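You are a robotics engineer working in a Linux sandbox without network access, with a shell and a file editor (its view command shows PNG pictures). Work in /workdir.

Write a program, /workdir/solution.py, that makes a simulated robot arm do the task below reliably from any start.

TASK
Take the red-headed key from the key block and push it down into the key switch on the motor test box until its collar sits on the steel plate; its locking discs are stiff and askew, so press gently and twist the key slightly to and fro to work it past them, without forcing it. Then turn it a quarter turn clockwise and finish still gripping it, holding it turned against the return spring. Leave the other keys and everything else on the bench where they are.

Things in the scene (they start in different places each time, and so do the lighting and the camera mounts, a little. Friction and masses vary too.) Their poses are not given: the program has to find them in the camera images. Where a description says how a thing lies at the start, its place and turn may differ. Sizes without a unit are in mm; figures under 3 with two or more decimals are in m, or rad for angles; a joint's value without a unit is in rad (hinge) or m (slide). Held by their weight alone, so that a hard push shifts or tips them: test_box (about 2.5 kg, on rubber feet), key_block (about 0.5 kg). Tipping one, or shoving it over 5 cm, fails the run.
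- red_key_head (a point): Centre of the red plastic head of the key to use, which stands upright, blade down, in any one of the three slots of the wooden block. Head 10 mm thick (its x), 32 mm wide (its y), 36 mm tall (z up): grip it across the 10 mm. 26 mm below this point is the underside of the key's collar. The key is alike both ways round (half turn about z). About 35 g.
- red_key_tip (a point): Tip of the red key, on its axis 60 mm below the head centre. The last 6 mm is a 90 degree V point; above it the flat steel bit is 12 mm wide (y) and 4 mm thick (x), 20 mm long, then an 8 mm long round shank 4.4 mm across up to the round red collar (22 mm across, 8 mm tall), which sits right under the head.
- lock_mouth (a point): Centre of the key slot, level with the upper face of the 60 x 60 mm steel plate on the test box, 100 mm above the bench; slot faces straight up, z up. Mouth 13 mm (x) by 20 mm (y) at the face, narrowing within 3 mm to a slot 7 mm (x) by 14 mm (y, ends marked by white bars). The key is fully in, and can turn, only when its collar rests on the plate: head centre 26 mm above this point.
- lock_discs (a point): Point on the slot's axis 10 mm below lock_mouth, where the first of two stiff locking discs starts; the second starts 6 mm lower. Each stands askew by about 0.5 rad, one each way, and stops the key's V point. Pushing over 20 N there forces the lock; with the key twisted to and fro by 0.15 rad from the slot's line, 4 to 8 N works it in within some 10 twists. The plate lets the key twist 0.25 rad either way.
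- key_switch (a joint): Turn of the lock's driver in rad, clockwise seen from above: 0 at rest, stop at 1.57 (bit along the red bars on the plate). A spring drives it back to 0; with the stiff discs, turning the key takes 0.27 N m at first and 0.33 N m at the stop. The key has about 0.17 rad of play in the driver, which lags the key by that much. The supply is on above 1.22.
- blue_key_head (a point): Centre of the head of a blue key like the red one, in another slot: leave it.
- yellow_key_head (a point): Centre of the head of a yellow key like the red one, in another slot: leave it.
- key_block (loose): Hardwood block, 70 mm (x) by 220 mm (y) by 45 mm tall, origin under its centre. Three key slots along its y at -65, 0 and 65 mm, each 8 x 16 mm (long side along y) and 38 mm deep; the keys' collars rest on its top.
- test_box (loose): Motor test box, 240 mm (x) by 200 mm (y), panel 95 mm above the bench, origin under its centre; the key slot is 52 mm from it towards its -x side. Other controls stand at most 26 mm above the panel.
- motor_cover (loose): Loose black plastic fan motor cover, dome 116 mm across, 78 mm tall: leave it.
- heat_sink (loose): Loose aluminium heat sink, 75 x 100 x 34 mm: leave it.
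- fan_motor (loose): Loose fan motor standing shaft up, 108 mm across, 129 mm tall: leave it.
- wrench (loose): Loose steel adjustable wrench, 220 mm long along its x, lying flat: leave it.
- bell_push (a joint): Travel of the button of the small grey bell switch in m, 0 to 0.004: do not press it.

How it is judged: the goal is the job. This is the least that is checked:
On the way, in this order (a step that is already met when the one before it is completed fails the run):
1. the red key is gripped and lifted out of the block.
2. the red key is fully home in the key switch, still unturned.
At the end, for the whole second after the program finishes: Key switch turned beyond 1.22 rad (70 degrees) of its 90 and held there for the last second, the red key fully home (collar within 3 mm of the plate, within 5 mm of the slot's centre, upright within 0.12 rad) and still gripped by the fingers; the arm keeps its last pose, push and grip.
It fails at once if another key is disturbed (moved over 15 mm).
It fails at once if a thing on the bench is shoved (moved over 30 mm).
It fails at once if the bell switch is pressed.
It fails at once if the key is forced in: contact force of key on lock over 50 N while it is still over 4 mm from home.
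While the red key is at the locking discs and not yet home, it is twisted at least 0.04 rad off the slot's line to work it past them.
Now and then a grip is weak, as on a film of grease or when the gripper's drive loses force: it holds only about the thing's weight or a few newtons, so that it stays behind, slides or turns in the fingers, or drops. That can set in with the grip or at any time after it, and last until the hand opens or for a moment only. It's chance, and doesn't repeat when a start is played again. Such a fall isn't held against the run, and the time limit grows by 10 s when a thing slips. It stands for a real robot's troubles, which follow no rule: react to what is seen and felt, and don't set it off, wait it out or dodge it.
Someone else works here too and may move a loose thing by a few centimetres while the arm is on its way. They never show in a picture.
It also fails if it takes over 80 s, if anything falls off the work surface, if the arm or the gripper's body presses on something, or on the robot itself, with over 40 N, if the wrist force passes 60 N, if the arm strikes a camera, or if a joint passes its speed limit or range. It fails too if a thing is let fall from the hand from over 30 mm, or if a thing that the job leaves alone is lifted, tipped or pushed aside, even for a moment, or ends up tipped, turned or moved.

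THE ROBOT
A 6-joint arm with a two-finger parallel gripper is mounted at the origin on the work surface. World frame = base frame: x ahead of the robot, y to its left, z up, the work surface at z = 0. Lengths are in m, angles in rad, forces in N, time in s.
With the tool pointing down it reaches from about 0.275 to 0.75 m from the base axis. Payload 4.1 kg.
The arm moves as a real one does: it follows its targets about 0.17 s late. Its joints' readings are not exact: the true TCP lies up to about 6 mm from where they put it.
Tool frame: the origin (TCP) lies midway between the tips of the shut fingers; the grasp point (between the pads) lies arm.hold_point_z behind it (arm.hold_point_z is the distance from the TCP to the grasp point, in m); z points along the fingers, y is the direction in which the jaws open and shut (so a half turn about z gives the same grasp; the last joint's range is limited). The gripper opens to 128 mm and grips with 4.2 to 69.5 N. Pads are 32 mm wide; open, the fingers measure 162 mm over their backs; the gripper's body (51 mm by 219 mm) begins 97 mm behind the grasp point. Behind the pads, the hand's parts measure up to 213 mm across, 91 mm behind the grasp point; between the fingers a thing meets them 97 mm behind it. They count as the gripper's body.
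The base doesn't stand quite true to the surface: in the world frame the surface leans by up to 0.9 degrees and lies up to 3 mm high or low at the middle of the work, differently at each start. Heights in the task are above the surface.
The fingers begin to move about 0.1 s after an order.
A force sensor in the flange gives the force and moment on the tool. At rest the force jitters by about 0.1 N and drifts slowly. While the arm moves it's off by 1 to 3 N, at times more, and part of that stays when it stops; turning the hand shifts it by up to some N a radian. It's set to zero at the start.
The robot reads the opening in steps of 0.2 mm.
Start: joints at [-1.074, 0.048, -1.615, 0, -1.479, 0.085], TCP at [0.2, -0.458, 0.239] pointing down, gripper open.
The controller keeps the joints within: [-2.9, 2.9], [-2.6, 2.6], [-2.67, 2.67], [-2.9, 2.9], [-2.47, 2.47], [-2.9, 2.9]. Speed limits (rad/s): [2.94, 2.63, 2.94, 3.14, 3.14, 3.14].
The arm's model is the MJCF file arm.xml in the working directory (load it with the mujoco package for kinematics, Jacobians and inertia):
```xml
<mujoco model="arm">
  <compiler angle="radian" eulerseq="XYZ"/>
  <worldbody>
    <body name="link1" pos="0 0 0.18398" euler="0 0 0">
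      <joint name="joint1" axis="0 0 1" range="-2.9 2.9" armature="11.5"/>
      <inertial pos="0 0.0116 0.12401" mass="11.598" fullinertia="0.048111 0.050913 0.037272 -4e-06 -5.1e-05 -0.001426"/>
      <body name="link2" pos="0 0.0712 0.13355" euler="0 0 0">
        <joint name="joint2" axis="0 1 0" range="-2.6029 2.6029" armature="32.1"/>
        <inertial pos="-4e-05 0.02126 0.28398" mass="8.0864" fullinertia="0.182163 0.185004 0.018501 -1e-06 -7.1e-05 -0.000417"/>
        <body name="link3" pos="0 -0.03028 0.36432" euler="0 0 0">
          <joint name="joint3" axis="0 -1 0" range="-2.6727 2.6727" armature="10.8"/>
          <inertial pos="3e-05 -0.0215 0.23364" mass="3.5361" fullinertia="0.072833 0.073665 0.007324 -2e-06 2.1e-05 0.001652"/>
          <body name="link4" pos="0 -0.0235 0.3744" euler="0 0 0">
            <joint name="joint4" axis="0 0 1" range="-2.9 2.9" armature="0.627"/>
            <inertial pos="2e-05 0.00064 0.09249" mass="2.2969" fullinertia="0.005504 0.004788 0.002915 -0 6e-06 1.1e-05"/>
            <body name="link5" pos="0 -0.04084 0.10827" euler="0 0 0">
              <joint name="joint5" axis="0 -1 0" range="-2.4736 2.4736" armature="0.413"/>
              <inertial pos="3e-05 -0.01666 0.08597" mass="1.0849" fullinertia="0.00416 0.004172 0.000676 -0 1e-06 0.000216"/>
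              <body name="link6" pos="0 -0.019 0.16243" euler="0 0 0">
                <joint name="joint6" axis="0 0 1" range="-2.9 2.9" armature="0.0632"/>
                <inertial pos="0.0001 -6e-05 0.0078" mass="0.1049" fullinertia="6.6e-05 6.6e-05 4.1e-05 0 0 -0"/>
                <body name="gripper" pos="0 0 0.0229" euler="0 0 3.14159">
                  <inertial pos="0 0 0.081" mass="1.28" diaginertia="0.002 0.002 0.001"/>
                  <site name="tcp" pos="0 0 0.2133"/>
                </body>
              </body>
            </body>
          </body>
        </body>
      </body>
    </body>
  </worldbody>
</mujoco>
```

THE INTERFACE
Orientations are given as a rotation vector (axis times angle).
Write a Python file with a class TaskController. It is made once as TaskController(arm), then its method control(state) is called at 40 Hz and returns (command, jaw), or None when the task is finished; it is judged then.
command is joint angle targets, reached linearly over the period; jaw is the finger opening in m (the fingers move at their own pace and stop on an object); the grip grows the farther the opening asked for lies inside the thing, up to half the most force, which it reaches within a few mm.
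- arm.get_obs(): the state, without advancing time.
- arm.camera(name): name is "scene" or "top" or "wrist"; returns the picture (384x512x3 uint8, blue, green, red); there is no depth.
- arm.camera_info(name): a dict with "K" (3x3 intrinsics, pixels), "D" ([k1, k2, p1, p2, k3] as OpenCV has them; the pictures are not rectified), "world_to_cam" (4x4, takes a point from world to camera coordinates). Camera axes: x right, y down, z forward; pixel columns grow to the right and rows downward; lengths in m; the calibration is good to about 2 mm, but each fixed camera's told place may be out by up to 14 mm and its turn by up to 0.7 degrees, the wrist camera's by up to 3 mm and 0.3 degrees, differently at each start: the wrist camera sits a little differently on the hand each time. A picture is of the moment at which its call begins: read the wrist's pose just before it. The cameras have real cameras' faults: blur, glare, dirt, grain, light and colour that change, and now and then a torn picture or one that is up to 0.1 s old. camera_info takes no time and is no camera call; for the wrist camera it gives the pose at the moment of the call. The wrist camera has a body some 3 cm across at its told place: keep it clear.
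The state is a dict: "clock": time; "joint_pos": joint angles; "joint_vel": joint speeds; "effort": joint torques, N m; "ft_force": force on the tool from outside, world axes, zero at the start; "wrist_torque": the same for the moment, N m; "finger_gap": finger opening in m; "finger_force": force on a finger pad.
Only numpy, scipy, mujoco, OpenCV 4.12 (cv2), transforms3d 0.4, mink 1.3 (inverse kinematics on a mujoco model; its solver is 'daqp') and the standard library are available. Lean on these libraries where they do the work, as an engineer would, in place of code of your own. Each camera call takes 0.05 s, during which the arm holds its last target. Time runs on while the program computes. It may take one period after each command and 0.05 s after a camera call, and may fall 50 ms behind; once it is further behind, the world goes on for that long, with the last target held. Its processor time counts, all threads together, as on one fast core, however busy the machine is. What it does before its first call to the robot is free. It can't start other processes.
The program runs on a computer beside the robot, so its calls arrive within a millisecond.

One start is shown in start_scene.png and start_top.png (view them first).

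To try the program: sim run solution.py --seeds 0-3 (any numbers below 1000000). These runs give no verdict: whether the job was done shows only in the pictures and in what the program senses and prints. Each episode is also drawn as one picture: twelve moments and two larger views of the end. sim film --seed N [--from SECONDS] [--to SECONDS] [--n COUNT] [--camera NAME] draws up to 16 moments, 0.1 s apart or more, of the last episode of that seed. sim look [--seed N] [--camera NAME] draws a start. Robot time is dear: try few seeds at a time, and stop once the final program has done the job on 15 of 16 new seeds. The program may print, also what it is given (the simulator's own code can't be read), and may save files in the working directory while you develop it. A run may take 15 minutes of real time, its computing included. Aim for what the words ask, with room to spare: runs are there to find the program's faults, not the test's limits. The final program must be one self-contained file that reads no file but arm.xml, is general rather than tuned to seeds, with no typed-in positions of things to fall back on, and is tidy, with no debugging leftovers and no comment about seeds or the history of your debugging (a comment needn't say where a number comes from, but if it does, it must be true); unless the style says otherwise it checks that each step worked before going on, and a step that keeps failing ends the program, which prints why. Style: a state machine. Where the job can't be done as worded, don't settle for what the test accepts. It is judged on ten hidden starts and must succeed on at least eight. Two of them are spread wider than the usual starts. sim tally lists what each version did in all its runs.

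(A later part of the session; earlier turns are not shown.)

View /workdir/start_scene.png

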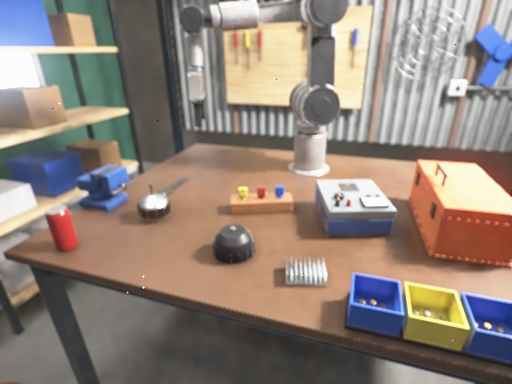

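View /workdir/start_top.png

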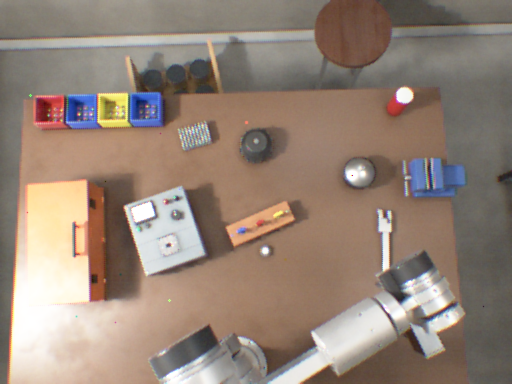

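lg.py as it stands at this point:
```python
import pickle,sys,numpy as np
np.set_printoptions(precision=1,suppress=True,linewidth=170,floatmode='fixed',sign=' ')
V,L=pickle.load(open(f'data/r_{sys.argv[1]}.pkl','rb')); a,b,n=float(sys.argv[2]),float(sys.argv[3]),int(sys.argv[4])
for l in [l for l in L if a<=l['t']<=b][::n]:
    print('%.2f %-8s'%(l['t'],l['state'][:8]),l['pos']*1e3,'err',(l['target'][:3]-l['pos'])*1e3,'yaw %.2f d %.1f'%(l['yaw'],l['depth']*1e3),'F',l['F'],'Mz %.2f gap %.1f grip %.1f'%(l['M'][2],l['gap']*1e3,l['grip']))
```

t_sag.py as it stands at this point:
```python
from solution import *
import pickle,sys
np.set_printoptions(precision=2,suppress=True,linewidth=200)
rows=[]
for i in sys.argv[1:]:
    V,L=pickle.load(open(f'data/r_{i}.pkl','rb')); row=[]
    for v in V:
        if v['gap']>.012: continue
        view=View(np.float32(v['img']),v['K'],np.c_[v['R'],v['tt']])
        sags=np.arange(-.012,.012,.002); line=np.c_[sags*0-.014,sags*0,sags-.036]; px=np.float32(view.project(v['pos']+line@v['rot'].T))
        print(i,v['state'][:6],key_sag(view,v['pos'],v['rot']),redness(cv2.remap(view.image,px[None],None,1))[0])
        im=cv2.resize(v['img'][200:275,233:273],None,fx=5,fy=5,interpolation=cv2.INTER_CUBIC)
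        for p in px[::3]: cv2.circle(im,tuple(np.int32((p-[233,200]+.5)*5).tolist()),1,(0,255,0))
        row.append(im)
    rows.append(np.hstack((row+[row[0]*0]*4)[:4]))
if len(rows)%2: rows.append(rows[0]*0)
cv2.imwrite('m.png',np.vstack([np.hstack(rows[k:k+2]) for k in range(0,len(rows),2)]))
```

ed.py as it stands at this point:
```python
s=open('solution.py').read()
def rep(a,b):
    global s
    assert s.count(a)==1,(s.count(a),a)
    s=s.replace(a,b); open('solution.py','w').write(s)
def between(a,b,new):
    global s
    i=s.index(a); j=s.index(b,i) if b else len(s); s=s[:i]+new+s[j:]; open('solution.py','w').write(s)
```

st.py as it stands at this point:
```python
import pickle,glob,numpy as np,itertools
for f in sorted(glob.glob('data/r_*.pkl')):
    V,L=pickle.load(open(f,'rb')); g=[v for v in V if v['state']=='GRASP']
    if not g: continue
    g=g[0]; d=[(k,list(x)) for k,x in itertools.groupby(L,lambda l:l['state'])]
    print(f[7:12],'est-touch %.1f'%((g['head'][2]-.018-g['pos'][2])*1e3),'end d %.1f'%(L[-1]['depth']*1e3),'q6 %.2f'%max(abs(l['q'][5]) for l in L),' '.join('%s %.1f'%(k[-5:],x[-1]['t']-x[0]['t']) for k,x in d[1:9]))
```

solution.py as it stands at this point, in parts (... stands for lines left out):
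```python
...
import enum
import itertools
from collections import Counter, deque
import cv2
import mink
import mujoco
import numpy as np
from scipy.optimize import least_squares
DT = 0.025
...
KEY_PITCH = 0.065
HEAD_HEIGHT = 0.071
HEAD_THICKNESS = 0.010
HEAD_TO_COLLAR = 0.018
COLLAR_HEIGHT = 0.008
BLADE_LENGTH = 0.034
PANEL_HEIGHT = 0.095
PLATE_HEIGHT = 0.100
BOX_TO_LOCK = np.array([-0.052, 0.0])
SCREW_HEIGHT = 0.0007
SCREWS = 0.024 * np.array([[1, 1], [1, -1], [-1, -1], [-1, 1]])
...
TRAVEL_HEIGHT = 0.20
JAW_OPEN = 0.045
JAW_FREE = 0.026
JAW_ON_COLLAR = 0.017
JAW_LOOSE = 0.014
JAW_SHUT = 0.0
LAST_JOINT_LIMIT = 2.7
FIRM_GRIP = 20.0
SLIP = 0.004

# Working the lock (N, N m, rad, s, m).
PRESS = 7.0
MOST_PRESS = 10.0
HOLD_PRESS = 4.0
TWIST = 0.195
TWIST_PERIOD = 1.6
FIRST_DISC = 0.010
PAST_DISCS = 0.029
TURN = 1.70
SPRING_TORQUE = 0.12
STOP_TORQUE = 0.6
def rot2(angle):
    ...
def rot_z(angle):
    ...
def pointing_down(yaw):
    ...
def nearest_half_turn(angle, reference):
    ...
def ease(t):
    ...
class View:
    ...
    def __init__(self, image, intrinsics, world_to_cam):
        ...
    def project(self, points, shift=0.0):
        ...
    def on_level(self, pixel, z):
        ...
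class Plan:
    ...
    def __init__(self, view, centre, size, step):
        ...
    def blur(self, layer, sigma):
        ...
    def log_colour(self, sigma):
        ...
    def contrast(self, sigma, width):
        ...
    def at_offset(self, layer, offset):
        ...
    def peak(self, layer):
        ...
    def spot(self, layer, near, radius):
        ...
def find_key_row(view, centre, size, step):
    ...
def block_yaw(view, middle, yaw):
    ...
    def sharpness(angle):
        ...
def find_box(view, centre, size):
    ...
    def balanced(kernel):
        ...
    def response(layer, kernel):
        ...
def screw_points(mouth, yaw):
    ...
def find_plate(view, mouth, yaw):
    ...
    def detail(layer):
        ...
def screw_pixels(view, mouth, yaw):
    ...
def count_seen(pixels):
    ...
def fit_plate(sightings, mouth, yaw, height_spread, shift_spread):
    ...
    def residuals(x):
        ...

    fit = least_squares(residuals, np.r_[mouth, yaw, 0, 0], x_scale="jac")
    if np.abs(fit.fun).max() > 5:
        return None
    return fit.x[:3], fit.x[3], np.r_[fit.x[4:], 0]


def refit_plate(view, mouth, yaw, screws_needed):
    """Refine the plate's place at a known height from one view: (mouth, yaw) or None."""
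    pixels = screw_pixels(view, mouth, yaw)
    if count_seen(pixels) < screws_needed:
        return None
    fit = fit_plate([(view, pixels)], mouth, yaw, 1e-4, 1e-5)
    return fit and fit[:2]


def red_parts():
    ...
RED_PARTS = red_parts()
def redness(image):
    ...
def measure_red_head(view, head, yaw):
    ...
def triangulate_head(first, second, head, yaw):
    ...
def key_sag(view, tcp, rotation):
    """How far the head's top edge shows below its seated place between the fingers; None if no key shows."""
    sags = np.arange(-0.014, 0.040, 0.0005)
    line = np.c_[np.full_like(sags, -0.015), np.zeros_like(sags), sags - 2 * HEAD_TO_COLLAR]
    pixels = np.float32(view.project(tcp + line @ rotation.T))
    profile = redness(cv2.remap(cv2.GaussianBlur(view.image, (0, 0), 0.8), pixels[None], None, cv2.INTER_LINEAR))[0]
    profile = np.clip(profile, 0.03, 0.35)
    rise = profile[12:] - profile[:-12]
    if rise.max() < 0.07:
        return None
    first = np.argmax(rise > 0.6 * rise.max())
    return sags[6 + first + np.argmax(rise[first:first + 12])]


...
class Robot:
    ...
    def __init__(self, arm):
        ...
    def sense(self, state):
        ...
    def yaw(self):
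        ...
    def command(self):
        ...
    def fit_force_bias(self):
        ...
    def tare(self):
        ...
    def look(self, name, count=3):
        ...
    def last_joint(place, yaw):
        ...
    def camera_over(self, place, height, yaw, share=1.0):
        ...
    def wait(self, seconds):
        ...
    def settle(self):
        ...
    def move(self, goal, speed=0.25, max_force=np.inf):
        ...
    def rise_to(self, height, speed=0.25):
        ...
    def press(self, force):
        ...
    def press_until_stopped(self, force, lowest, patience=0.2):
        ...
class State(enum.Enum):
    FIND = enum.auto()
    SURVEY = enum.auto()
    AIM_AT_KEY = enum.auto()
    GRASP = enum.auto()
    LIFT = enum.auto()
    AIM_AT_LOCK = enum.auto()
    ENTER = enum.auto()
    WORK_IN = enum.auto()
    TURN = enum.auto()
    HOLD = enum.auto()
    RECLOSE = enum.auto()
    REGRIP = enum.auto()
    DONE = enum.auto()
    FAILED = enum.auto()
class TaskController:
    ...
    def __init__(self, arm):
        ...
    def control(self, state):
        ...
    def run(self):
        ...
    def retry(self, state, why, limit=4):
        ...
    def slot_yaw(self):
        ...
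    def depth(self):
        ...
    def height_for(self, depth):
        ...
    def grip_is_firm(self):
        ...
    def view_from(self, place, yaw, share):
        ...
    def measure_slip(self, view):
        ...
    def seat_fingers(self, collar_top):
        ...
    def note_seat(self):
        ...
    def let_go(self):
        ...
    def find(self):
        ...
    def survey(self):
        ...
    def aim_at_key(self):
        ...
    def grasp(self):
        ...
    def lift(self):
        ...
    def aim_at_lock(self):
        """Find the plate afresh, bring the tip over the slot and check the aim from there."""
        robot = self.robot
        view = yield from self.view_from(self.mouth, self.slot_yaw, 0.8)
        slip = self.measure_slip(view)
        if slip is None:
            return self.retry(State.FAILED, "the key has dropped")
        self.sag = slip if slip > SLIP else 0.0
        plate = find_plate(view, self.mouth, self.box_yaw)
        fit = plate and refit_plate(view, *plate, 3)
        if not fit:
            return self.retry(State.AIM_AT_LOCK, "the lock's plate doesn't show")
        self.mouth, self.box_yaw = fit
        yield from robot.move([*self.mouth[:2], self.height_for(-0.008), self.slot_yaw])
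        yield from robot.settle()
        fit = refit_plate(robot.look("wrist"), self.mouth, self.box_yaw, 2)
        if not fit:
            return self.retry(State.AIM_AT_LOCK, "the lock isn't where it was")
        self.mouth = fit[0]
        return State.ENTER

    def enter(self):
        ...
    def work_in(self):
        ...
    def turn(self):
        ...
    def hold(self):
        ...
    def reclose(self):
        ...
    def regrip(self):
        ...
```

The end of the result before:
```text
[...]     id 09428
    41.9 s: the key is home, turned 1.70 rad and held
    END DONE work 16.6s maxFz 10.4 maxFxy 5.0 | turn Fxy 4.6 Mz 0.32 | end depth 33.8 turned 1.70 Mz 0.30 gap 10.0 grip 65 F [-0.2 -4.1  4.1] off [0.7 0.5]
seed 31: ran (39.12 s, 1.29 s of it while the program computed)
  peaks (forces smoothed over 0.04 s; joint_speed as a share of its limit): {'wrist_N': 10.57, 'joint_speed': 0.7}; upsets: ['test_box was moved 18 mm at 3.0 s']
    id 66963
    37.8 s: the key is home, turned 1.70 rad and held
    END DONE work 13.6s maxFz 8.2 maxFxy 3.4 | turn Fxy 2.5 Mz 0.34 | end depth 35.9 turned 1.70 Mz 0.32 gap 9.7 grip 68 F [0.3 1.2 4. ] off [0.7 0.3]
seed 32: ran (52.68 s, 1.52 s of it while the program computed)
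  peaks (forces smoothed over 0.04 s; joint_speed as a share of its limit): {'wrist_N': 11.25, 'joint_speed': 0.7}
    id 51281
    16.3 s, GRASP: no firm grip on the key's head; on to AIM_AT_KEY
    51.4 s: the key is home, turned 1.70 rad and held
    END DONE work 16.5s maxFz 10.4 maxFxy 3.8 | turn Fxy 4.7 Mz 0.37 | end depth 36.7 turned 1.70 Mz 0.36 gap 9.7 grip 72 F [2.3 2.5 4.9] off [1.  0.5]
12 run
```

```bash
cd /workdir; python3 lg.py 67732 36 45 12 | cut -c1-14,30-; echo; python3 lg.py 81636 15.5 19.6 10| cut -c1-14,30-; echo; python3 lg.py 51281 13 16.6 10| cut -c1-14,30-; python3 t_sag.py 67732 81636 51281 60044 | cut -c1-120; python3 - <<'E'
from solution import *
import pickle
V,L=pickle.load(open('data/r_60044.pkl','rb')); A=[v for v in V if v['state']=='AIM_AT_LOCK']
for v in A:
    w=View(np.float32(v['img']),v['K'],np.c_[v['R'],v['tt']]); print(v['t'],(screw_pixels(w,v['mouth'],v['box_yaw'])-w.project(screw_points(v['mouth'],v['box_yaw']))).round(2).tolist(),refit_plate(w,v['mouth'],v['box_yaw'],2))
V,L=pickle.load(open('data/r_67732.pkl','rb'))
cv2.imwrite('m2.png',np.vstack([np.hstack([cv2.resize(v['img'][y:y+110,200:310],(400,400),interpolation=cv2.INTER_CUBIC) for v,y in zip(A,(100,165,100,165))]),np.hstack([cv2.resize(v['img'][165:275,200:310],(400,400),interpolation=cv2.INTER_CUBIC) for v in V[-4:]]),cv2.imread('m.png')]))
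E
```

View /workdir/m2.png

```text
36.01 WORK_IN   101.8] err [ 0.1  0.1  0.1] yaw 1.92 d 34.9 F [ 0.5 -0.1  7.7] Mz -0.01 gap 10.0 grip 61.7
36.31 WORK_IN   101.8] err [ 0.1  0.1  0.1] yaw 1.92 d 34.9 F [ 0.6 -0.1  7.6] Mz -0.00 gap 10.0 grip 61.7
36.76 REGRIP    101.8] err [ 0.1  0.0  0.1] yaw 1.92 d 34.9 F [ 0.7  0.0  7.6] Mz -0.00 gap 10.0 grip 61.7
37.06 REGRIP    102.0] err [-0.6 -0.2 -0.2] yaw 1.92 d 34.7 F [  2.7   1.1  11.0] Mz -0.00 gap 14.4 grip 5.1
37.36 REGRIP    101.5] err [ 0.1  0.0  0.3] yaw 1.92 d 35.2 F [-0.1  0.3  0.4] Mz -0.01 gap 26.0 grip 0.0
37.66 REGRIP    102.0] err [ 1.4 -0.2  5.6] yaw 1.92 d 34.6 F [ 0.1  0.0  0.1] Mz -0.01 gap 26.0 grip 0.0
37.96 REGRIP    108.1] err [-0.3 -0.5 -0.4] yaw 1.92 d 28.6 F [-0.2  0.4  0.2] Mz -0.01 gap 26.0 grip 0.0
38.26 REGRIP    108.1] err [-0.2 -0.1 -0.4] yaw 1.92 d 28.6 F [-0.2  0.3  0.2] Mz -0.02 gap 14.2 grip 0.0
38.56 REGRIP    108.0] err [-0.2 -0.1 -1.1] yaw 1.92 d 28.7 F [-0.0 -0.1 -0.0] Mz 0.00 gap 13.9 grip 0.0
38.86 REGRIP    106.4] err [ 0.3  0.1 -1.0] yaw 1.92 d 30.3 F [-0.2 -0.2 -0.1] Mz 0.01 gap 13.9 grip 0.0
39.16 REGRIP    104.8] err [ 0.1  0.0 -1.0] yaw 1.92 d 31.9 F [ 0.0 -0.0 -0.2] Mz -0.00 gap 13.9 grip 0.0
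39.46 REGRIP    103.2] err [-0.0  0.0 -1.0] yaw 1.92 d 33.5 F [ 0.2 -0.2 -0.1] Mz -0.00 gap 13.9 grip 0.0
39.76 REGRIP    101.7] err [-0.0 -0.0 -0.9] yaw 1.92 d 35.0 F [-0.2  0.2  1.7] Mz -0.02 gap 13.9 grip 1.8
40.06 REGRIP    101.6] err [-0.2 -0.0  0.7] yaw 1.92 d 35.1 F [-1.3 -0.4  6.5] Mz -0.01 gap 13.9 grip 3.2
40.36 REGRIP    102.4] err [-0.4 -0.1  0.6] yaw 1.92 d 34.3 F [-0.0  0.0  4.6] Mz -0.00 gap 10.2 grip 2.2
40.66 REGRIP    102.4] err [-0.0 -0.0 -0.1] yaw 1.92 d 34.3 F [ 0.2 -0.1  1.4] Mz -0.00 gap 11.1 grip 0.9
40.96 REGRIP    102.3] err [ 0.1  0.1  0.1] yaw 1.92 d 34.4 F [ 0.2  0.1  1.1] Mz -0.01 gap 13.2 grip 0.3
41.26 REGRIP    102.1] err [ 0.2  0.1  0.2] yaw 1.92 d 34.5 F [ 0.3  0.0 -0.1] Mz -0.00 gap 26.0 grip 0.0
41.56 REGRIP    102.7] err [ 0.4  0.1  4.9] yaw 1.92 d 33.9 F [ 0.3  0.1 -0.5] Mz -0.00 gap 26.0 grip 0.0
41.86 REGRIP    108.2] err [-0.5 -0.2 -0.5] yaw 1.92 d 28.5 F [ 0.6 -0.3 -0.4] Mz 0.00 gap 26.0 grip 0.0
42.16 REGRIP    108.2] err [-0.3 -0.1 -0.5] yaw 1.92 d 28.5 F [ 0.1 -0.1 -0.4] Mz -0.00 gap 14.2 grip 0.0
42.46 REGRIP    107.9] err [-0.2 -0.1 -1.0] yaw 1.92 d 28.8 F [-0.1  0.2 -0.1] Mz -0.00 gap 13.9 grip 0.0
42.76 REGRIP    106.5] err [ 0.3  0.1 -0.9] yaw 1.92 d 30.2 F [-0.1  0.0  0.3] Mz -0.00 gap 13.9 grip 0.0
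43.06 REGRIP    105.0] err [ 0.1 -0.0 -0.9] yaw 1.92 d 31.7 F [-0.2  0.1  0.4] Mz 0.02 gap 13.9 grip 0.0
43.36 REGRIP    103.4] err [ 0.0  0.0 -0.9] yaw 1.92 d 33.3 F [-0.0 -0.1  0.4] Mz 0.01 gap 13.9 grip 0.0
43.66 REGRIP    101.9] err [ 0.0 -0.0 -0.9] yaw 1.92 d 34.7 F [-0.2  0.0  0.6] Mz 0.00 gap 13.9 grip 0.1
43.96 REGRIP    101.6] err [-0.1 -0.0  0.6] yaw 1.92 d 35.1 F [-1.4  0.0  6.4] Mz -0.00 gap 13.9 grip 3.0
44.26 REGRIP    101.9] err [-0.3 -0.0  0.5] yaw 1.92 d 34.8 F [ 0.5 -0.0  4.7] Mz 0.00 gap 10.0 grip 58.9
44.71 WORK_IN   101.9] err [-0.0  0.0 -0.7] yaw 1.92 d 34.8 F [ 0.1  0.1  1.2] Mz 0.00 gap 10.0 grip 58.8

15.52 GRASP   59.9] err [-0.0  0.0 -1.0] yaw 2.41 d 0.0 F [ 0.4  0.2  0.2] Mz -0.01 gap 13.9 grip 0.0
15.77 GRASP   58.6] err [ 0.0 -0.0 -1.0] yaw 2.41 d 0.0 F [-0.0 -0.1  0.1] Mz 0.00 gap 13.9 grip 0.0
16.02 GRASP   57.4] err [-0.0  0.0 -1.0] yaw 2.41 d 0.0 F [ 0.5 -0.3 -0.2] Mz -0.01 gap 13.9 grip 0.0
16.27 GRASP   56.0] err [-0.0  0.0 -1.0] yaw 2.41 d 0.0 F [ 0.4 -0.1 -0.0] Mz -0.01 gap 13.9 grip 0.0
16.52 GRASP   54.7] err [ 0.0  0.0 -1.0] yaw 2.41 d 0.0 F [ 0.6  0.0 -0.1] Mz -0.01 gap 13.9 grip 0.0
16.77 GRASP   53.4] err [-0.0  0.0 -1.0] yaw 2.41 d 0.0 F [ 0.5 -0.3  0.4] Mz -0.02 gap 13.9 grip 0.4
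17.02 GRASP   52.9] err [-0.2  0.0 -0.3] yaw 2.41 d 0.0 F [-0.7  0.2  5.2] Mz 0.00 gap 13.9 grip 2.2
17.27 GRASP   53.0] err [-0.3  0.2  0.9] yaw 2.41 d 0.0 F [ 0.4  0.0  8.8] Mz -0.00 gap 10.0 grip 54.9
17.52 GRASP   53.6] err [-0.5  0.4  0.5] yaw 2.41 d 0.0 F [ 0.1 -0.7  4.0] Mz -0.01 gap 10.0 grip 12.4
17.77 GRASP   53.6] err [-0.2  0.3  0.3] yaw 2.41 d 89.2 F [ 0.9 -0.2  3.5] Mz -0.00 gap 10.0 grip 12.6
18.02 GRASP   53.6] err [ 0.2  0.2  0.3] yaw 2.41 d 89.3 F [ 0.3 -0.2 -0.2] Mz -0.01 gap 42.5 grip 0.0
18.27 GRASP   53.8] err [ 0.1  0.1  0.1] yaw 2.41 d 89.1 F [ 0.3 -0.1 -0.2] Mz -0.00 gap 45.0 grip 0.0
18.52 GRASP   54.6] err [ 1.0 -0.0 19.0] yaw 2.41 d 88.2 F [ 0.9 -0.2 -0.9] Mz 0.00 gap 45.0 grip 0.0
18.77 GRASP   88.1] err [ 2.0 -0.0 54.0] yaw 2.41 d 54.8 F [ 1.2 -0.3 -1.6] Mz -0.01 gap 45.0 grip 0.0
19.02 GRASP   61.1] err [-1.4  0.1 33.7] yaw 2.41 d -18.3 F [ 0.2 -0.8 -1.0] Mz 0.00 gap 45.0 grip 0.0
19.27 AIM_AT_K00.0] err [-1.5 -1.4  0.0] yaw 2.41 d -57.2 F [ 0.3 -0.2  0.8] Mz 0.00 gap 45.0 grip 0.0
19.52 AIM_AT_K99.2] err [ 23.7 -27.1   0.8] yaw 2.41 d -56.3 F [-0.7  0.4 -1.1] Mz 0.01 gap 45.0 grip 0.0

13.02 GRASP      56.1] err [ 0.0 -0.1 -1.0] yaw 1.66 d 0.0 F [ 0.2  0.3  0.1] Mz 0.00 gap 13.9 grip 0.0
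13.27 GRASP      54.8] err [ 0.1 -0.1 -1.0] yaw 1.66 d 0.0 F [ 0.4  0.1 -0.1] Mz -0.02 gap 13.9 grip 0.0
13.52 GRASP      53.5] err [ 0.0 -0.1 -1.0] yaw 1.66 d 0.0 F [ 0.1  0.2 -0.2] Mz -0.00 gap 13.9 grip 0.0
13.77 GRASP      52.1] err [-0.0 -0.0 -1.0] yaw 1.66 d 0.0 F [-0.0  0.2 -0.0] Mz 0.01 gap 13.9 grip 0.0
14.02 GRASP      50.9] err [-0.1  0.0 -0.8] yaw 1.66 d 0.0 F [ 0.0  0.3  2.1] Mz 0.01 gap 13.9 grip 2.5
14.27 GRASP      50.8] err [-0.1  0.0  0.9] yaw 1.66 d 0.0 F [-1.5 -0.1  8.3] Mz -0.00 gap 13.9 grip 4.1
14.52 GRASP      51.4] err [-0.3  0.1  0.7] yaw 1.66 d 0.0 F [-0.2  0.3  9.6] Mz -0.01 gap 10.0 grip 17.1
14.77 GRASP      51.7] err [-0.2  0.1 -0.0] yaw 1.66 d 0.0 F [ 0.6  0.2  1.8] Mz 0.00 gap 10.2 grip 1.8
15.02 GRASP      51.5] err [ 0.1  0.2  0.1] yaw 1.66 d 90.9 F [ 0.2  0.1 -0.4] Mz -0.00 gap 28.8 grip 0.0
15.27 GRASP      51.5] err [ 0.1  0.2  0.2] yaw 1.66 d 91.0 F [ 0.4  0.3 -0.3] Mz -0.00 gap 45.0 grip 0.0
15.52 GRASP      51.6] err [ 0.1  0.2  5.3] yaw 1.66 d 90.9 F [ 0.1  0.2 -0.1] Mz -0.01 gap 45.0 grip 0.0
15.77 GRASP      65.0] err [  2.7   1.1  45.5] yaw 1.66 d 77.5 F [ 0.3 -0.0 -1.9] Mz -0.01 gap 45.0 grip 0.0
16.02 GRASP     130.4] err [  0.1   0.0  49.5] yaw 1.66 d 12.0 F [ 0.3 -0.2 -1.1] Mz -0.01 gap 45.0 grip 0.0
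16.27 GRASP     192.1] err [-2.9 -1.2  7.9] yaw 1.66 d -49.6 F [ 0.2 -0.2  1.1] Mz -0.01 gap 45.0 grip 0.0
16.52 AIM_AT_K  199.0] err [  0.0 -17.9   1.0] yaw 1.66 d -56.5 F [ 0.3  0.5  0.3] Mz -0.01 gap 45.0 grip 0.0
67732 GRASP -0.003499999999999991 [0.06 0.06 0.08 0.15 0.25 0.36 0.45 0.47 0.49 0.49 0.49 0.5 ]
67732 LIFT -0.0029999999999999905 [0.07 0.07 0.08 0.13 0.21 0.34 0.45 0.49 0.51 0.52 0.53 0.52]
67732 AIM_AT -0.0014999999999999892 [0.08 0.08 0.08 0.1  0.16 0.27 0.37 0.41 0.42 0.41 0.39 0.39]
67732 AIM_AT 0.001000000000000013 [-0.1  -0.1  -0.09 -0.07 -0.01  0.14  0.3   0.36  0.37  0.37  0.35  0.35]
67732 WORK_I 0.0005000000000000126 [-0.1  -0.1  -0.09 -0.06  0.01  0.18  0.33  0.39  0.39  0.39  0.38  0.37]
67732 REGRIP 0.0035000000000000153 [-0.1  -0.1  -0.1  -0.09 -0.07 -0.02  0.13  0.27  0.33  0.35  0.35  0.35]
67732 WORK_I 0.0035000000000000153 [-0.1  -0.09 -0.1  -0.1  -0.07 -0.02  0.11  0.27  0.34  0.35  0.35  0.34]
81636 GRASP None [0.03 0.04 0.05 0.07 0.09 0.11 0.12 0.11 0.11 0.1  0.12 0.14]
81636 LIFT None [0.02 0.04 0.04 0.05 0.08 0.09 0.12 0.09 0.09 0.1  0.11 0.13]
81636 AIM_AT -0.003999999999999991 [0.04 0.03 0.04 0.08 0.13 0.16 0.16 0.14 0.13 0.11 0.1  0.09]
81636 AIM_AT None [-0.03 -0.02 -0.02 -0.02  0.03  0.06  0.08  0.07  0.06  0.05  0.04  0.05]
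81636 WORK_I None [-0.02 -0.03 -0.02 -0.01  0.05  0.09  0.11  0.1   0.09  0.08  0.08  0.07]
51281 GRASP -0.005499999999999993 [0.   0.02 0.08 0.22 0.38 0.47 0.52 0.52 0.53 0.53 0.53 0.52]
51281 LIFT -0.005499999999999993 [-0.17 -0.13 -0.01  0.21  0.37  0.47  0.52  0.53  0.53  0.53  0.53  0.52]
51281 AIM_AT -0.0029999999999999905 [-0.01 -0.    0.02  0.07  0.21  0.36  0.4   0.46  0.46  0.47  0.47  0.49]
51281 AIM_AT -0.00249999999999999 [-0.15 -0.15 -0.13 -0.05  0.12  0.33  0.4   0.46  0.48  0.48  0.49  0.48]
51281 WORK_I -0.0029999999999999905 [-0.15 -0.15 -0.11  0.02  0.21  0.38  0.43  0.46  0.49  0.48  0.49  0.48]
60044 GRASP -0.0014999999999999892 [-0.07 -0.05 -0.02  0.01  0.13  0.32  0.33  0.34  0.34  0.35  0.34  0.34]
60044 LIFT -0.0009999999999999887 [-0.33 -0.24 -0.15 -0.08  0.15  0.3   0.38  0.31  0.31  0.33  0.34  0.37]
60044 AIM_AT -0.0019999999999999896 [-0.05  0.02  0.02  0.06  0.16  0.3   0.37  0.39  0.39  0.42  0.44  0.4 ]
60044 AIM_AT -0.0004999999999999883 [-0.16 -0.15 -0.16 -0.09  0.11  0.29  0.34  0.37  0.41  0.43  0.35  0.38]
60044 AIM_AT -0.00249999999999999 [-0.03 -0.   -0.02  0.06  0.18  0.28  0.3   0.37  0.32  0.34  0.36  0.37]
60044 AIM_AT -0.0009999999999999887 [-0.17 -0.16 -0.13 -0.07  0.08  0.27  0.36  0.39  0.37  0.38  0.38  0.39]
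60044 WORK_I -0.0004999999999999883 [-0.16 -0.17 -0.09 -0.07  0.11  0.26  0.33  0.36  0.37  0.39  0.39  0.42]
19.075 [[0.05, -0.24], [0.11, -0.08], [-0.01, -0.05], [-0.01, -0.17]] (array([ 0.39757659, -0.29121475,  0.10237033]), np.float64(-0.3270433764926443))
20.275 [[0.1, 0.64], [-2.04, -0.73], [nan, nan], [0.02, 0.66]] None
21.825 [[-0.15, -0.05], [-0.09, 0.05], [-0.16, 0.14], [-0.16, -0.01]] (array([ 0.39736373, -0.29118598,  0.10237503]), np.float64(-0.3255873556765195))
23.05 [[0.21, 0.61], [nan, nan], [nan, nan], [0.22, 0.57]] (array([ 0.39733203, -0.29204455,  0.10237541]), np.float64(-0.32680509433233823))
```

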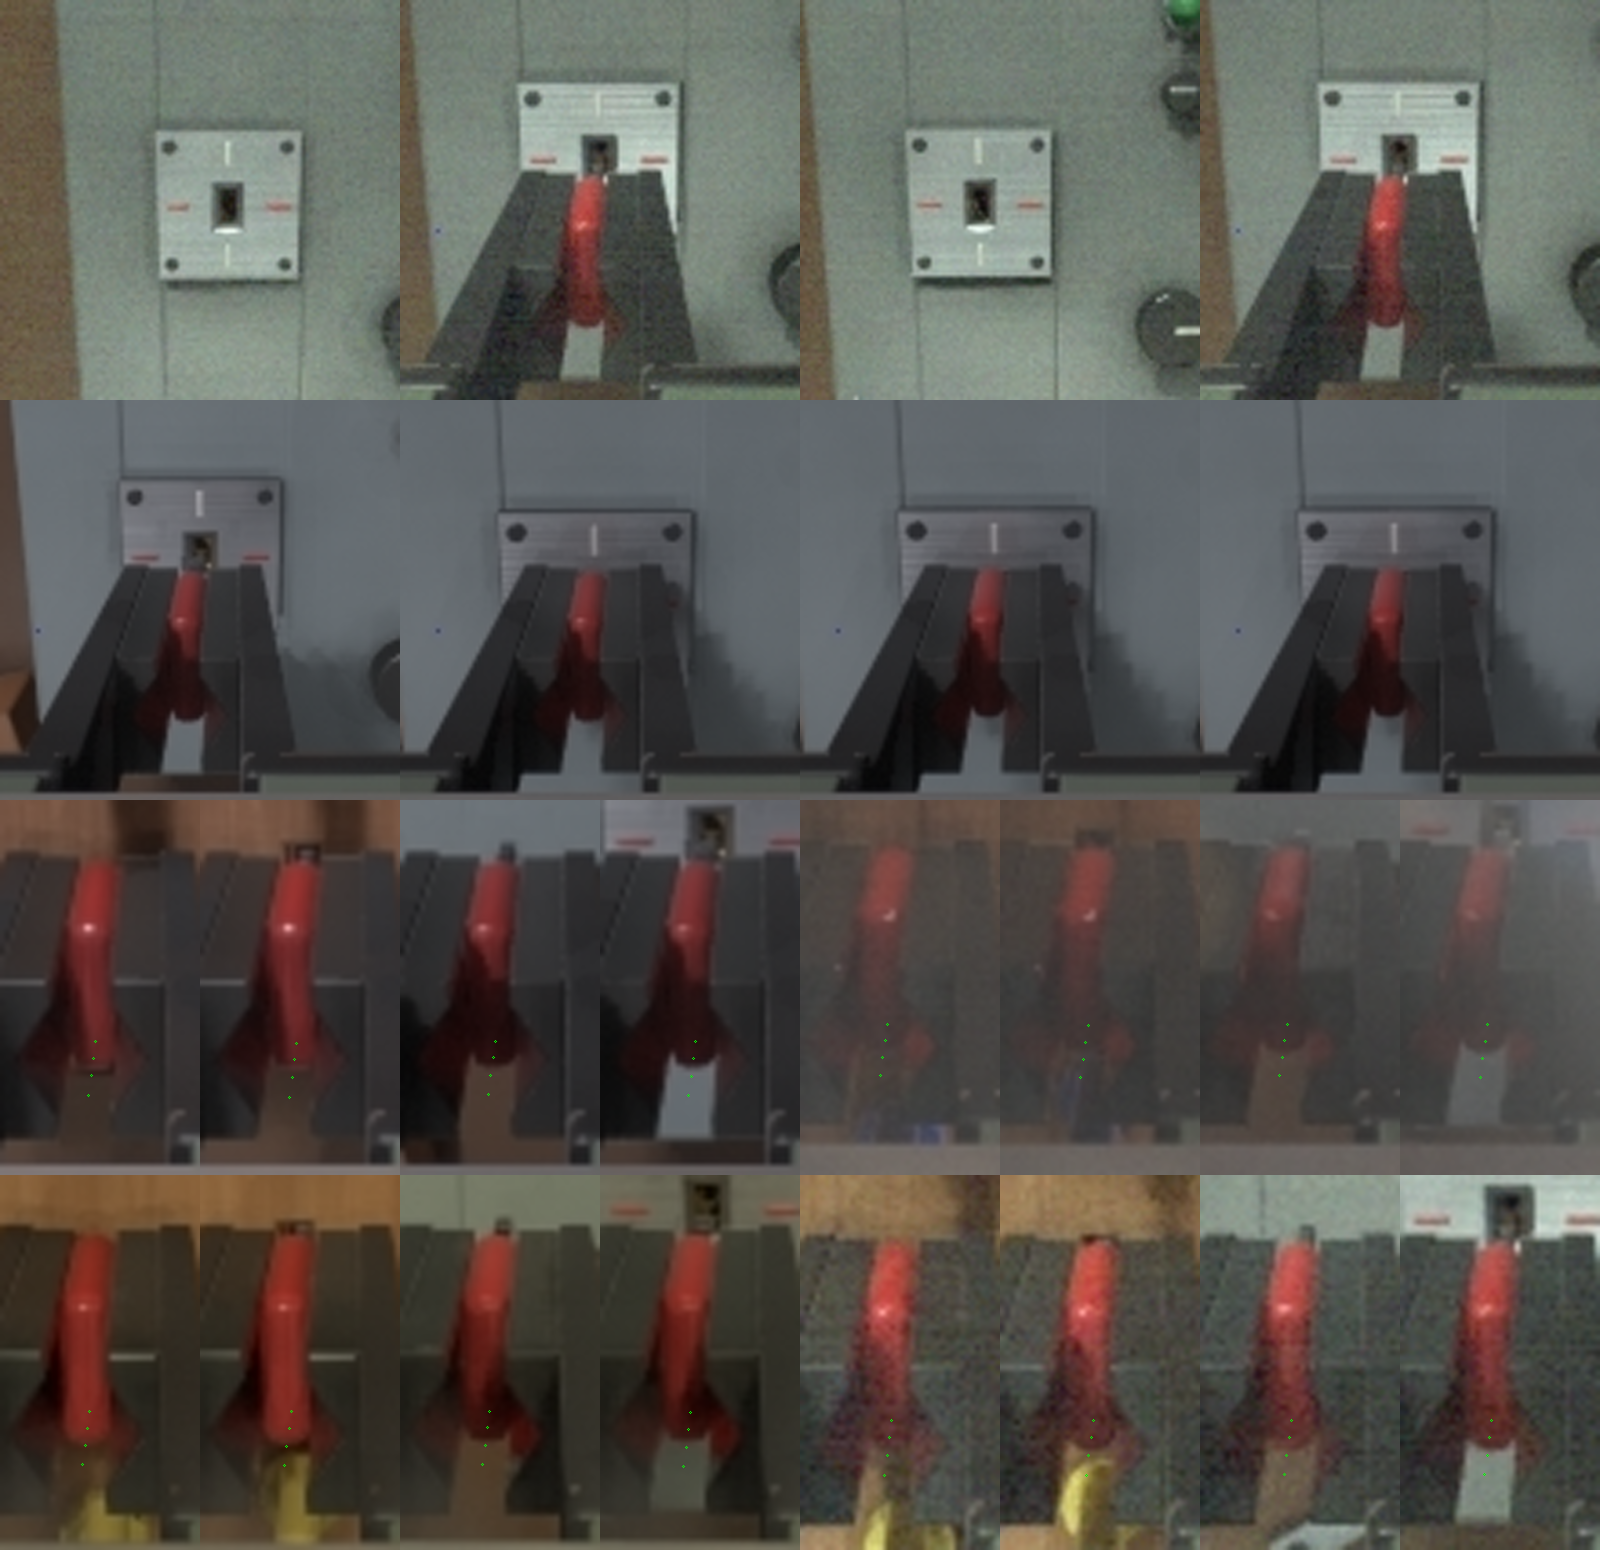

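```bash
cd /workdir; python3 - <<'E'
import pickle,glob,numpy as np
n=0
for f in sorted(glob.glob('data/r_*.pkl')):
    V,L=pickle.load(open(f,'rb')); n+=1
    w=[l for l in L if l['state'] in('LIFT','AIM_AT_LOCK','ENTER','WORK_IN','TURN','HOLD') and l['jaw']==0 and l['grip']<30]
    if w: print(f[7:12],w[0]['state'],w[0]['t'],w[-1]['t'],min(l['grip'] for l in w))
print(n)
from ed import *
rep("SLIP = 0.004\n","LEAST_SAG = 0.004\nSLIP = 0.006\n")
rep("slip if slip > SLIP","slip if slip > LEAST_SAG")
rep("np.full_like(sags, -0.015)","np.full_like(sags, -0.016)")
between("def refit_plate","    fit = fit_plate([(view",'''def refit_plate(view, mouth, yaw, under_hand=False):
    """Refine the plate's place at a known height from one view: (mouth, yaw) or None."""
    pixels = screw_pixels(view, mouth, yaw)
    if under_hand:  # The fingers hide the two screws that lie lowest in the picture.
        pixels[np.argsort(view.project(screw_points(mouth, yaw))[:, 1])[2:]] = np.nan
    if count_seen(pixels) < (2 if under_hand else 3):
        return None
''')
rep("refit_plate(view, *plate, 3)","refit_plate(view, *plate)")
rep("self.mouth, self.box_yaw, 2)","self.mouth, self.box_yaw, under_hand=True)")
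E
sed -n '/^class Robot/,$p' solution.py
```

```text
10930 AIM_AT_LOCK 17.9667 19.4417 0.0
11871 LIFT 18.75 18.875 0.0
26524 AIM_AT_LOCK 24.4417 25.7667 0.0
67000 AIM_AT_LOCK 18.0167 19.1167 0.0
87629 HOLD 47.025 47.6 0.0
96773 AIM_AT_LOCK 17.825 30.625 2.0
97353 AIM_AT_LOCK 18.0417 19.4667 0.0
33
class Robot:
    """Senses and motions. A pose is (x, y, z, yaw) of the TCP; motions yield once per period."""

    def __init__(self, arm):
        model = mujoco.MjModel.from_xml_path("arm.xml")
        self.commanded = mink.Configuration(model)
        self.measured = mink.Configuration(model)
        self.task = mink.FrameTask("tcp", "site", position_cost=1.0, orientation_cost=0.3)
        self.arm = arm
        self.jaw = JAW_OPEN
        self.camera_shift = np.zeros(3)
        self.history = []
        self.bias = np.zeros((3, 6))
        self.recent_wrenches = deque(maxlen=8)
        self.recent_places = deque(maxlen=6)
        self.sense(arm.get_obs())
        self.commanded.update(self.measured.q)
        self.target = np.r_[self.position, np.arctan2(self.rotation[1, 0], self.rotation[0, 0])]
        eye = np.linalg.inv(arm.camera_info("wrist")["world_to_cam"])[:3, 3]
        self.camera_in_tool = self.rotation.T @ (eye - self.position)

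    def sense(self, state):
        self.clock, self.gap, self.grip = state["clock"], state["finger_gap"], state["finger_force"]
        self.measured.update(np.asarray(state["joint_pos"]))
        tool = self.measured.get_transform_frame_to_world("tcp", "site").as_matrix()
        self.position, self.rotation = tool[:3, 3], tool[:3, :3]
        heading = np.r_[1.0, self.rotation[:2, 0]]
        reading = np.r_[state["ft_force"], state["wrist_torque"]]
        self.history.append((heading, reading))
        self.recent_wrenches.append(reading - heading @ self.bias)
        self.recent_places.append(self.position + 0.1 * self.rotation[:, 0])
        wrench = np.mean(list(self.recent_wrenches)[-3:], axis=0)
        self.force, self.torque = wrench[:3], wrench[3:]

    @property
    def yaw(self):
        return nearest_half_turn(np.arctan2(self.rotation[1, 0], self.rotation[0, 0]), self.target[3])

    def command(self):
        rotation = mink.SO3.from_matrix(pointing_down(self.target[3]))
        self.task.set_target(mink.SE3.from_rotation_and_translation(rotation, self.target[:3]))
        for _ in range(3):
            self.commanded.integrate_inplace(mink.solve_ik(self.commanded, [self.task], DT, "daqp", 1e-8), DT)
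        return self.commanded.q, self.jaw

    def fit_force_bias(self):
        """Learn how the sensor's zero follows the hand's yaw; all motion so far must have been in free air."""
        headings, readings = map(np.array, zip(*self.history))
        self.bias = np.linalg.lstsq(headings, readings, rcond=None)[0]

    def tare(self):
        self.bias[0] += np.mean(self.recent_wrenches, axis=0)
        self.recent_wrenches.clear()
        self.force, self.torque = np.zeros(3), np.zeros(3)

    def look(self, name, count=3):
        """The median of a few pictures, which sheds grain and torn frames."""
        poses, images = [], []
        for _ in range(count):
            info = self.arm.camera_info(name)
            poses.append(info["world_to_cam"])
            images.append(self.arm.camera(name))
        intrinsics, world_to_cam = np.array(info["K"]), np.mean(poses, axis=0)
        image = cv2.undistort(np.float32(np.median(images, axis=0)), intrinsics, np.array(info["D"]))
        if name == "wrist":
            world_to_cam[:3, 3] += self.camera_shift
        return View(image, intrinsics, world_to_cam)

    @staticmethod
    def last_joint(place, yaw):
        """Roughly the last joint's angle with the tool pointing down."""
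        return np.arctan2(place[1], place[0]) + 0.0424 / np.hypot(place[0], place[1]) - yaw

    def camera_over(self, place, height, yaw, share=1.0):
        """The pose that goes the given share of the way from TCP over the place to camera over it."""
        return np.r_[place[:2] - share * (pointing_down(yaw) @ self.camera_in_tool)[:2], height, yaw]

    def wait(self, seconds):
        for _ in range(round(seconds / DT)):
            yield

    def settle(self):
        yield from self.wait(0.2)
        for _ in self.wait(1.0):
            if np.ptp(self.recent_places, axis=0).max() < 0.0003:
                return
            yield

    def move(self, goal, speed=0.25, max_force=np.inf):
        """Move in a straight line; False if a force from below ended the move."""
        start = self.target.copy()
        change = np.array(goal) - start
        distance = np.linalg.norm(change[:3])
        spin = abs(self.last_joint(goal, goal[3]) - self.last_joint(start, start[3]))
        steps = int(max(distance / speed, 2.4 * distance ** 0.5, spin / 1.2, 0.3) / DT)
        for step in range(1, steps + 1):
            if self.force[2] > max_force:
                self.target[:3] = self.position + [0, 0, 0.002]
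                return False
            self.target = start + change * ease(step / steps)
            yield
        return True

    def rise_to(self, height, speed=0.25):
        yield from self.move([*self.target[:2], height, self.target[3]], speed)

    def press(self, force):
        """One period of pressing down with the given force while giving way to sideways forces.

        The height asked for leads the measured one by an amount that grows with the force still
        missing, so the hand sinks at a few mm/s when free and does not wind up when stopped.
        """
        lead = np.clip(0.00016 * (force - self.force[2]), -0.002, 0.0012)
        self.target[2] += 0.5 * (self.position[2] - lead - self.target[2])
        sideways = self.force[:2] - np.clip(self.force[:2], -1.0, 1.0)
        self.target[:2] += np.clip(0.0004 * sideways, -0.004, 0.004) * DT

    def press_until_stopped(self, force, lowest, patience=0.2):
        """Sink until held up for `patience` seconds; False if that doesn't happen above the lowest height."""
        heights = deque(maxlen=round(patience / DT))
        for _ in self.wait(2 + (self.position[2] - lowest) / 0.003):
            if self.position[2] < lowest:
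                break
            heights.append(self.position[2])
            if len(heights) == heights.maxlen and heights[0] - heights[-1] < 0.0001 and self.force[2] > force / 2:
                return True
            self.press(force)
            yield
        return False


# ----------------------------------------------------------- state machine

class State(enum.Enum):
    FIND = enum.auto()
    SURVEY = enum.auto()
    AIM_AT_KEY = enum.auto()
    GRASP = enum.auto()
    LIFT = enum.auto()
    AIM_AT_LOCK = enum.auto()
    ENTER = enum.auto()
    WORK_IN = enum.auto()
    TURN = enum.auto()
    HOLD = enum.auto()
    RECLOSE = enum.auto()
    REGRIP = enum.auto()
    DONE = enum.auto()
    FAILED = enum.auto()


class TaskController:
    """Each state is a generator method of the same name that returns the next state."""

    def __init__(self, arm):
        self.robot = Robot(arm)
        self.state = State.FIND
        self.failures = Counter()
        self.machine = self.run()

    def control(self, state):
        self.robot.sense(state)
        try:
            next(self.machine)
        except StopIteration:
            return None
        return self.robot.command()

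    def run(self):
        while self.state not in (State.DONE, State.FAILED):
            self.state = yield from getattr(self, self.state.name.lower())()

    def retry(self, state, why, limit=4):
        self.failures[self.state] += 1
        given_up = self.failures[self.state] >= limit
        print(f"{self.robot.clock:.1f} s, {self.state.name}: {why}; " + ("giving up" if given_up else f"on to {state.name}"))
        return State.FAILED if given_up else state

    @property
    def slot_yaw(self):
        """The hand's yaw that lines the key up with the slot."""
        return self.box_yaw + self.side

    @property
    def depth(self):
        """How far the key's tip is below the plate."""
        return self.height_for(0) - self.robot.position[2]

    def height_for(self, depth):
        return self.mouth[2] - depth + BLADE_LENGTH + COLLAR_HEIGHT + self.sag

    @property
    def grip_is_firm(self):
        return self.robot.grip > FIRM_GRIP and abs(self.robot.gap - HEAD_THICKNESS) < 0.002

    def view_from(self, place, yaw, share):
        """Go and look at a place, from a little further aside after each failure, away from glare and dirt."""
        pose = self.robot.camera_over(place, TRAVEL_HEIGHT, yaw, share)
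        failures = self.failures[self.state]
        pose[:2] += rot2(yaw) @ [0, 0.02 * failures * (-1) ** failures]
        yield from self.robot.move(pose)
        yield from self.robot.settle()
        return self.robot.look("wrist")

    def measure_slip(self, view):
        """How far the key has slid in the fingers since it was gripped; None if it is gone."""
        sag = key_sag(view, self.robot.position, self.robot.rotation)
        if self.robot.gap < HEAD_THICKNESS / 2:
            return None
        return 0.0 if sag is None else sag - self.seated_sag

    def seat_fingers(self, collar_top):
        """Rest the fingertips on the collar, which then takes the push, and shut them on the head."""
        robot = self.robot
        robot.jaw = JAW_LOOSE
        yield from robot.wait(0.6)
        if robot.grip > 0.5:  # The head stands askew and would wedge: square it first.
            for robot.jaw in (JAW_SHUT, JAW_LOOSE):
                yield from robot.wait(0.5)
        robot.tare()
        if not (yield from robot.press_until_stopped(PRESS, collar_top - 0.014)):
            return False
        robot.jaw = JAW_SHUT
        for _ in robot.wait(0.6):
            robot.press(2.0)
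            yield
        self.sag = 0.0
        return self.grip_is_firm

    def note_seat(self):
        """Remember how the key, just gripped upright on its collar, shows; False if it is off centre."""
        self.seated_sag = key_sag(self.robot.look("wrist"), self.robot.position, self.robot.rotation) or 0.0
        return abs(self.seated_sag) < 0.009

    def let_go(self):
        self.robot.jaw = JAW_OPEN
        yield from self.robot.wait(0.6)
        yield from self.robot.rise_to(TRAVEL_HEIGHT)

    def find(self):
        """Find the keys and the box roughly: from the top camera, or else from high up with the wrist's."""
        robot = self.robot
        if sum(self.failures.values()):
            yield from robot.move([0.42, 0, 0.38, 0])
            yield from robot.settle()
            view = robot.look("wrist")
        else:
            view = robot.look("top")
        keys = find_key_row(view, (0.53, 0), (0.66, 1.2), 0.003)
        box = find_box(view, (0.55, 0), (0.9, 1.4))
        if keys is None or box is None:
            return self.retry(State.FIND, "the keys or the test box don't show")
        self.head, self.block, self.head_yaw = keys
        self.mouth, self.box_yaw = box
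        self.side = min((np.pi / 2, -np.pi / 2), key=lambda side: abs(
            robot.last_joint(self.mouth, self.box_yaw + side - (TURN - TWIST) / 2)))
        return State.SURVEY

    def survey(self):
        """See the plate from both ends of the turn, which also calibrates the camera and the force sensor."""
        robot = self.robot
        sightings = []
        yaws = sorted((self.slot_yaw - TURN, self.slot_yaw), key=lambda yaw: abs(yaw - robot.target[3]))
        for yaw, share in zip(yaws, (1.1, 0.5)):
            view = yield from self.view_from(self.mouth, yaw, share)
            plate = find_plate(view, self.mouth, self.box_yaw)
            if plate is None or count_seen(pixels := screw_pixels(view, *plate)) < 3:
                again = State.FIND if self.failures[self.state] == 1 else State.SURVEY
                return self.retry(again, "the lock's plate doesn't show")
            self.mouth, self.box_yaw = plate
            sightings.append((view, pixels))
        fit = fit_plate(sightings, self.mouth, self.box_yaw, 0.006, 0.002)
        if fit is None:
            return self.retry(State.SURVEY, "the two views of the plate disagree")
        self.mouth, self.box_yaw, shift = fit
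        robot.camera_shift += shift
        robot.fit_force_bias()
        return State.AIM_AT_KEY

    def aim_at_key(self):
        """Place the red head from straight above, then get its height from the slanted view just over it."""
        robot = self.robot
        yaw = min((self.head_yaw + np.pi / 2, self.head_yaw - np.pi / 2), key=lambda yaw: (
            abs(robot.last_joint(self.head, yaw)) > LAST_JOINT_LIMIT - 0.2, abs(yaw - robot.target[3])))
        view = yield from self.view_from(self.block, yaw, 1.2)
        row = find_key_row(view, self.block, (0.34, 0.34), 0.003)
        if row is None or measure_red_head(view, row[0], row[2]) is None:
            again = State.FIND if self.failures[self.state] == 1 else State.AIM_AT_KEY
            return self.retry(again, "the three keys don't show")
        self.head, self.block, self.head_yaw = row
        yaw = nearest_half_turn(self.head_yaw + np.pi / 2, yaw)
        view = yield from self.view_from(self.head, yaw, 1.0)
        head = measure_red_head(view, self.head, self.head_yaw)
        if head is not None:
            yield from robot.move([*head[:2], 0.17, yaw])
            yield from robot.move([*head[:2], 0.11, yaw])
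            yield from robot.settle()
            self.head = triangulate_head(view, robot.look("wrist"), head, self.head_yaw)
            if self.head is not None:
                return State.GRASP
            self.head = head
            yield from robot.rise_to(TRAVEL_HEIGHT)
        return self.retry(State.AIM_AT_KEY, "the red key isn't where it was")

    def grasp(self):
        robot = self.robot
        robot.tare()
        collar_top = self.head[2] - HEAD_TO_COLLAR
        if (yield from robot.move([*self.head[:2], collar_top + 0.003, robot.target[3]], 0.04, max_force=8)):
            if (yield from self.seat_fingers(collar_top)) and self.note_seat():
                return State.LIFT
        yield from self.let_go()
        return self.retry(State.AIM_AT_KEY, "no firm grip on the key's head")

    def lift(self):
        """Draw the key part of the way, see that it follows, then draw it clear of the block."""
        robot = self.robot
        seated = robot.position[2]
        yield from robot.rise_to(seated + 0.016)
        yield from robot.wait(0.25)
        slip = self.measure_slip(robot.look("wrist"))
        if slip is None or slip > 1.5 * SLIP or not self.grip_is_firm:
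            yield from robot.press_until_stopped(PRESS, seated + 0.004)
            robot.jaw = JAW_OPEN
            yield from robot.wait(0.6)
            return self.retry(State.GRASP, "the key slips in the fingers")
        yield from robot.rise_to(TRAVEL_HEIGHT)
        return State.AIM_AT_LOCK

    def aim_at_lock(self):
        """Find the plate afresh, bring the tip over the slot and check the aim from there."""
        robot = self.robot
        view = yield from self.view_from(self.mouth, self.slot_yaw, 0.8)
        slip = self.measure_slip(view)
        if slip is None:
            return self.retry(State.FAILED, "the key has dropped")
        self.sag = slip if slip > LEAST_SAG else 0.0
        plate = find_plate(view, self.mouth, self.box_yaw)
        fit = plate and refit_plate(view, *plate)
        if not fit:
            return self.retry(State.AIM_AT_LOCK, "the lock's plate doesn't show")
        self.mouth, self.box_yaw = fit
        yield from robot.move([*self.mouth[:2], self.height_for(-0.008), self.slot_yaw])
        yield from robot.settle()
        fit = refit_plate(robot.look("wrist"), self.mouth, self.box_yaw, under_hand=True)
        if not fit:
            return self.retry(State.AIM_AT_LOCK, "the lock isn't where it was")
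        self.mouth = fit[0]
        return State.ENTER

    def enter(self):
        """Lower the tip through the mouth."""
        robot = self.robot
        robot.tare()
        robot.target[:2] = self.mouth[:2]
        if (yield from robot.press_until_stopped(PRESS, self.height_for(FIRST_DISC), patience=1.0)):
            yield from robot.rise_to(self.height_for(-0.02))
            return self.retry(State.AIM_AT_LOCK, "the tip missed the slot")
        return State.WORK_IN

    def work_in(self):
        """Press gently and twist to and fro until the key is past the discs and its collar stops it."""
        robot = self.robot
        half_twist = round(TWIST_PERIOD / 2 / DT)
        depths, press = [self.depth], PRESS
        for direction in itertools.cycle((1, -1)):
            reach = direction * TWIST * np.clip((BLADE_LENGTH - self.depth) / (BLADE_LENGTH - PAST_DISCS), 0, 1)
            for step in range(1, half_twist + 1):
                robot.target[3] = self.slot_yaw + reach * np.sin(np.pi * step / half_twist)
                robot.press(press)
                yield
            depths.append(self.depth)
            press = PRESS if np.ptp(depths[-3:]) > 0.001 else min(press + 0.6, MOST_PRESS)
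            stalled = len(depths) > 10 and depths[-1] - depths[-11] < 0.0002
            patience = 2 if self.depth > BLADE_LENGTH - 0.002 else 5
            home = self.depth > PAST_DISCS and np.ptp(depths[-patience:]) < 0.0003
            if home:
                slip = self.measure_slip(robot.look("wrist"))
                if self.grip_is_firm and abs(slip) < SLIP and not self.sag:
                    return State.TURN
                return self.retry(State.REGRIP, "the key has shifted in the fingers")
            if not self.grip_is_firm:
                return self.retry(State.RECLOSE, "the grip has gone weak")
            if stalled:
                return self.retry(State.REGRIP, "the key gets no deeper")

    def turn(self):
        """Turn clockwise until the driver is at its stop, with the collar kept on the plate."""
        robot = self.robot
        self.home_depth = self.depth
        steps = round(3.5 / DT)
        for step in range(1, steps + 1):
            robot.target[3] = self.slot_yaw - TURN * ease(step / steps)
            robot.press(HOLD_PRESS)
            if not self.grip_is_firm:
                return self.retry(State.REGRIP, "the key turns in the fingers")
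            if robot.torque[2] > STOP_TORQUE:
                robot.target[3] = robot.yaw
                break
            yield
        return State.HOLD

    def hold(self):
        """See that the key is turned, home and gripped, with the spring pulling on it."""
        robot = self.robot
        for _ in robot.wait(0.6):
            robot.press(HOLD_PRESS)
            yield
        if not self.grip_is_firm:
            return self.retry(State.REGRIP, "the key turns in the fingers")
        if self.slot_yaw - robot.yaw < np.pi / 2 or robot.torque[2] < SPRING_TORQUE:
            return self.retry(State.REGRIP, "the switch hasn't turned")
        if self.depth < self.home_depth - 0.0015:
            return self.retry(State.REGRIP, "the key has ridden up")
        print(f"{robot.clock:.1f} s: the key is home, turned {self.slot_yaw - robot.yaw:.2f} rad and held")
        return State.DONE

    def reclose(self):
        """Open and shut the hand with the fingertips on the collar, so that the part-inserted key can't lean."""
        robot = self.robot
        yield from robot.press_until_stopped(PRESS, self.mouth[2] + COLLAR_HEIGHT / 2)
        for robot.jaw in (JAW_ON_COLLAR, JAW_SHUT):
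            for _ in robot.wait(0.6):
                robot.press(HOLD_PRESS)
                yield
        return State.WORK_IN if self.grip_is_firm else self.retry(State.REGRIP, "the grip is still weak")

    def regrip(self):
        """With the key standing in the lock, turn back, open the hand and take a fresh grip."""
        robot = self.robot
        collar_top = max(robot.position[2], self.height_for(BLADE_LENGTH)) - self.sag
        yield from robot.move([*robot.target[:2], robot.position[2], self.slot_yaw])
        robot.jaw = JAW_FREE
        yield from robot.wait(0.5)
        yield from robot.move([*self.mouth[:2], collar_top + 0.005, self.slot_yaw])
        yield from robot.wait(0.2)
        if not (yield from self.seat_fingers(self.mouth[2] + COLLAR_HEIGHT)):
            return self.retry(State.REGRIP, "no firm grip on the key's head")
        if self.depth > PAST_DISCS and not self.note_seat():
            return self.retry(State.REGRIP, "the key is off centre in the fingers")
        return State.WORK_IN
```

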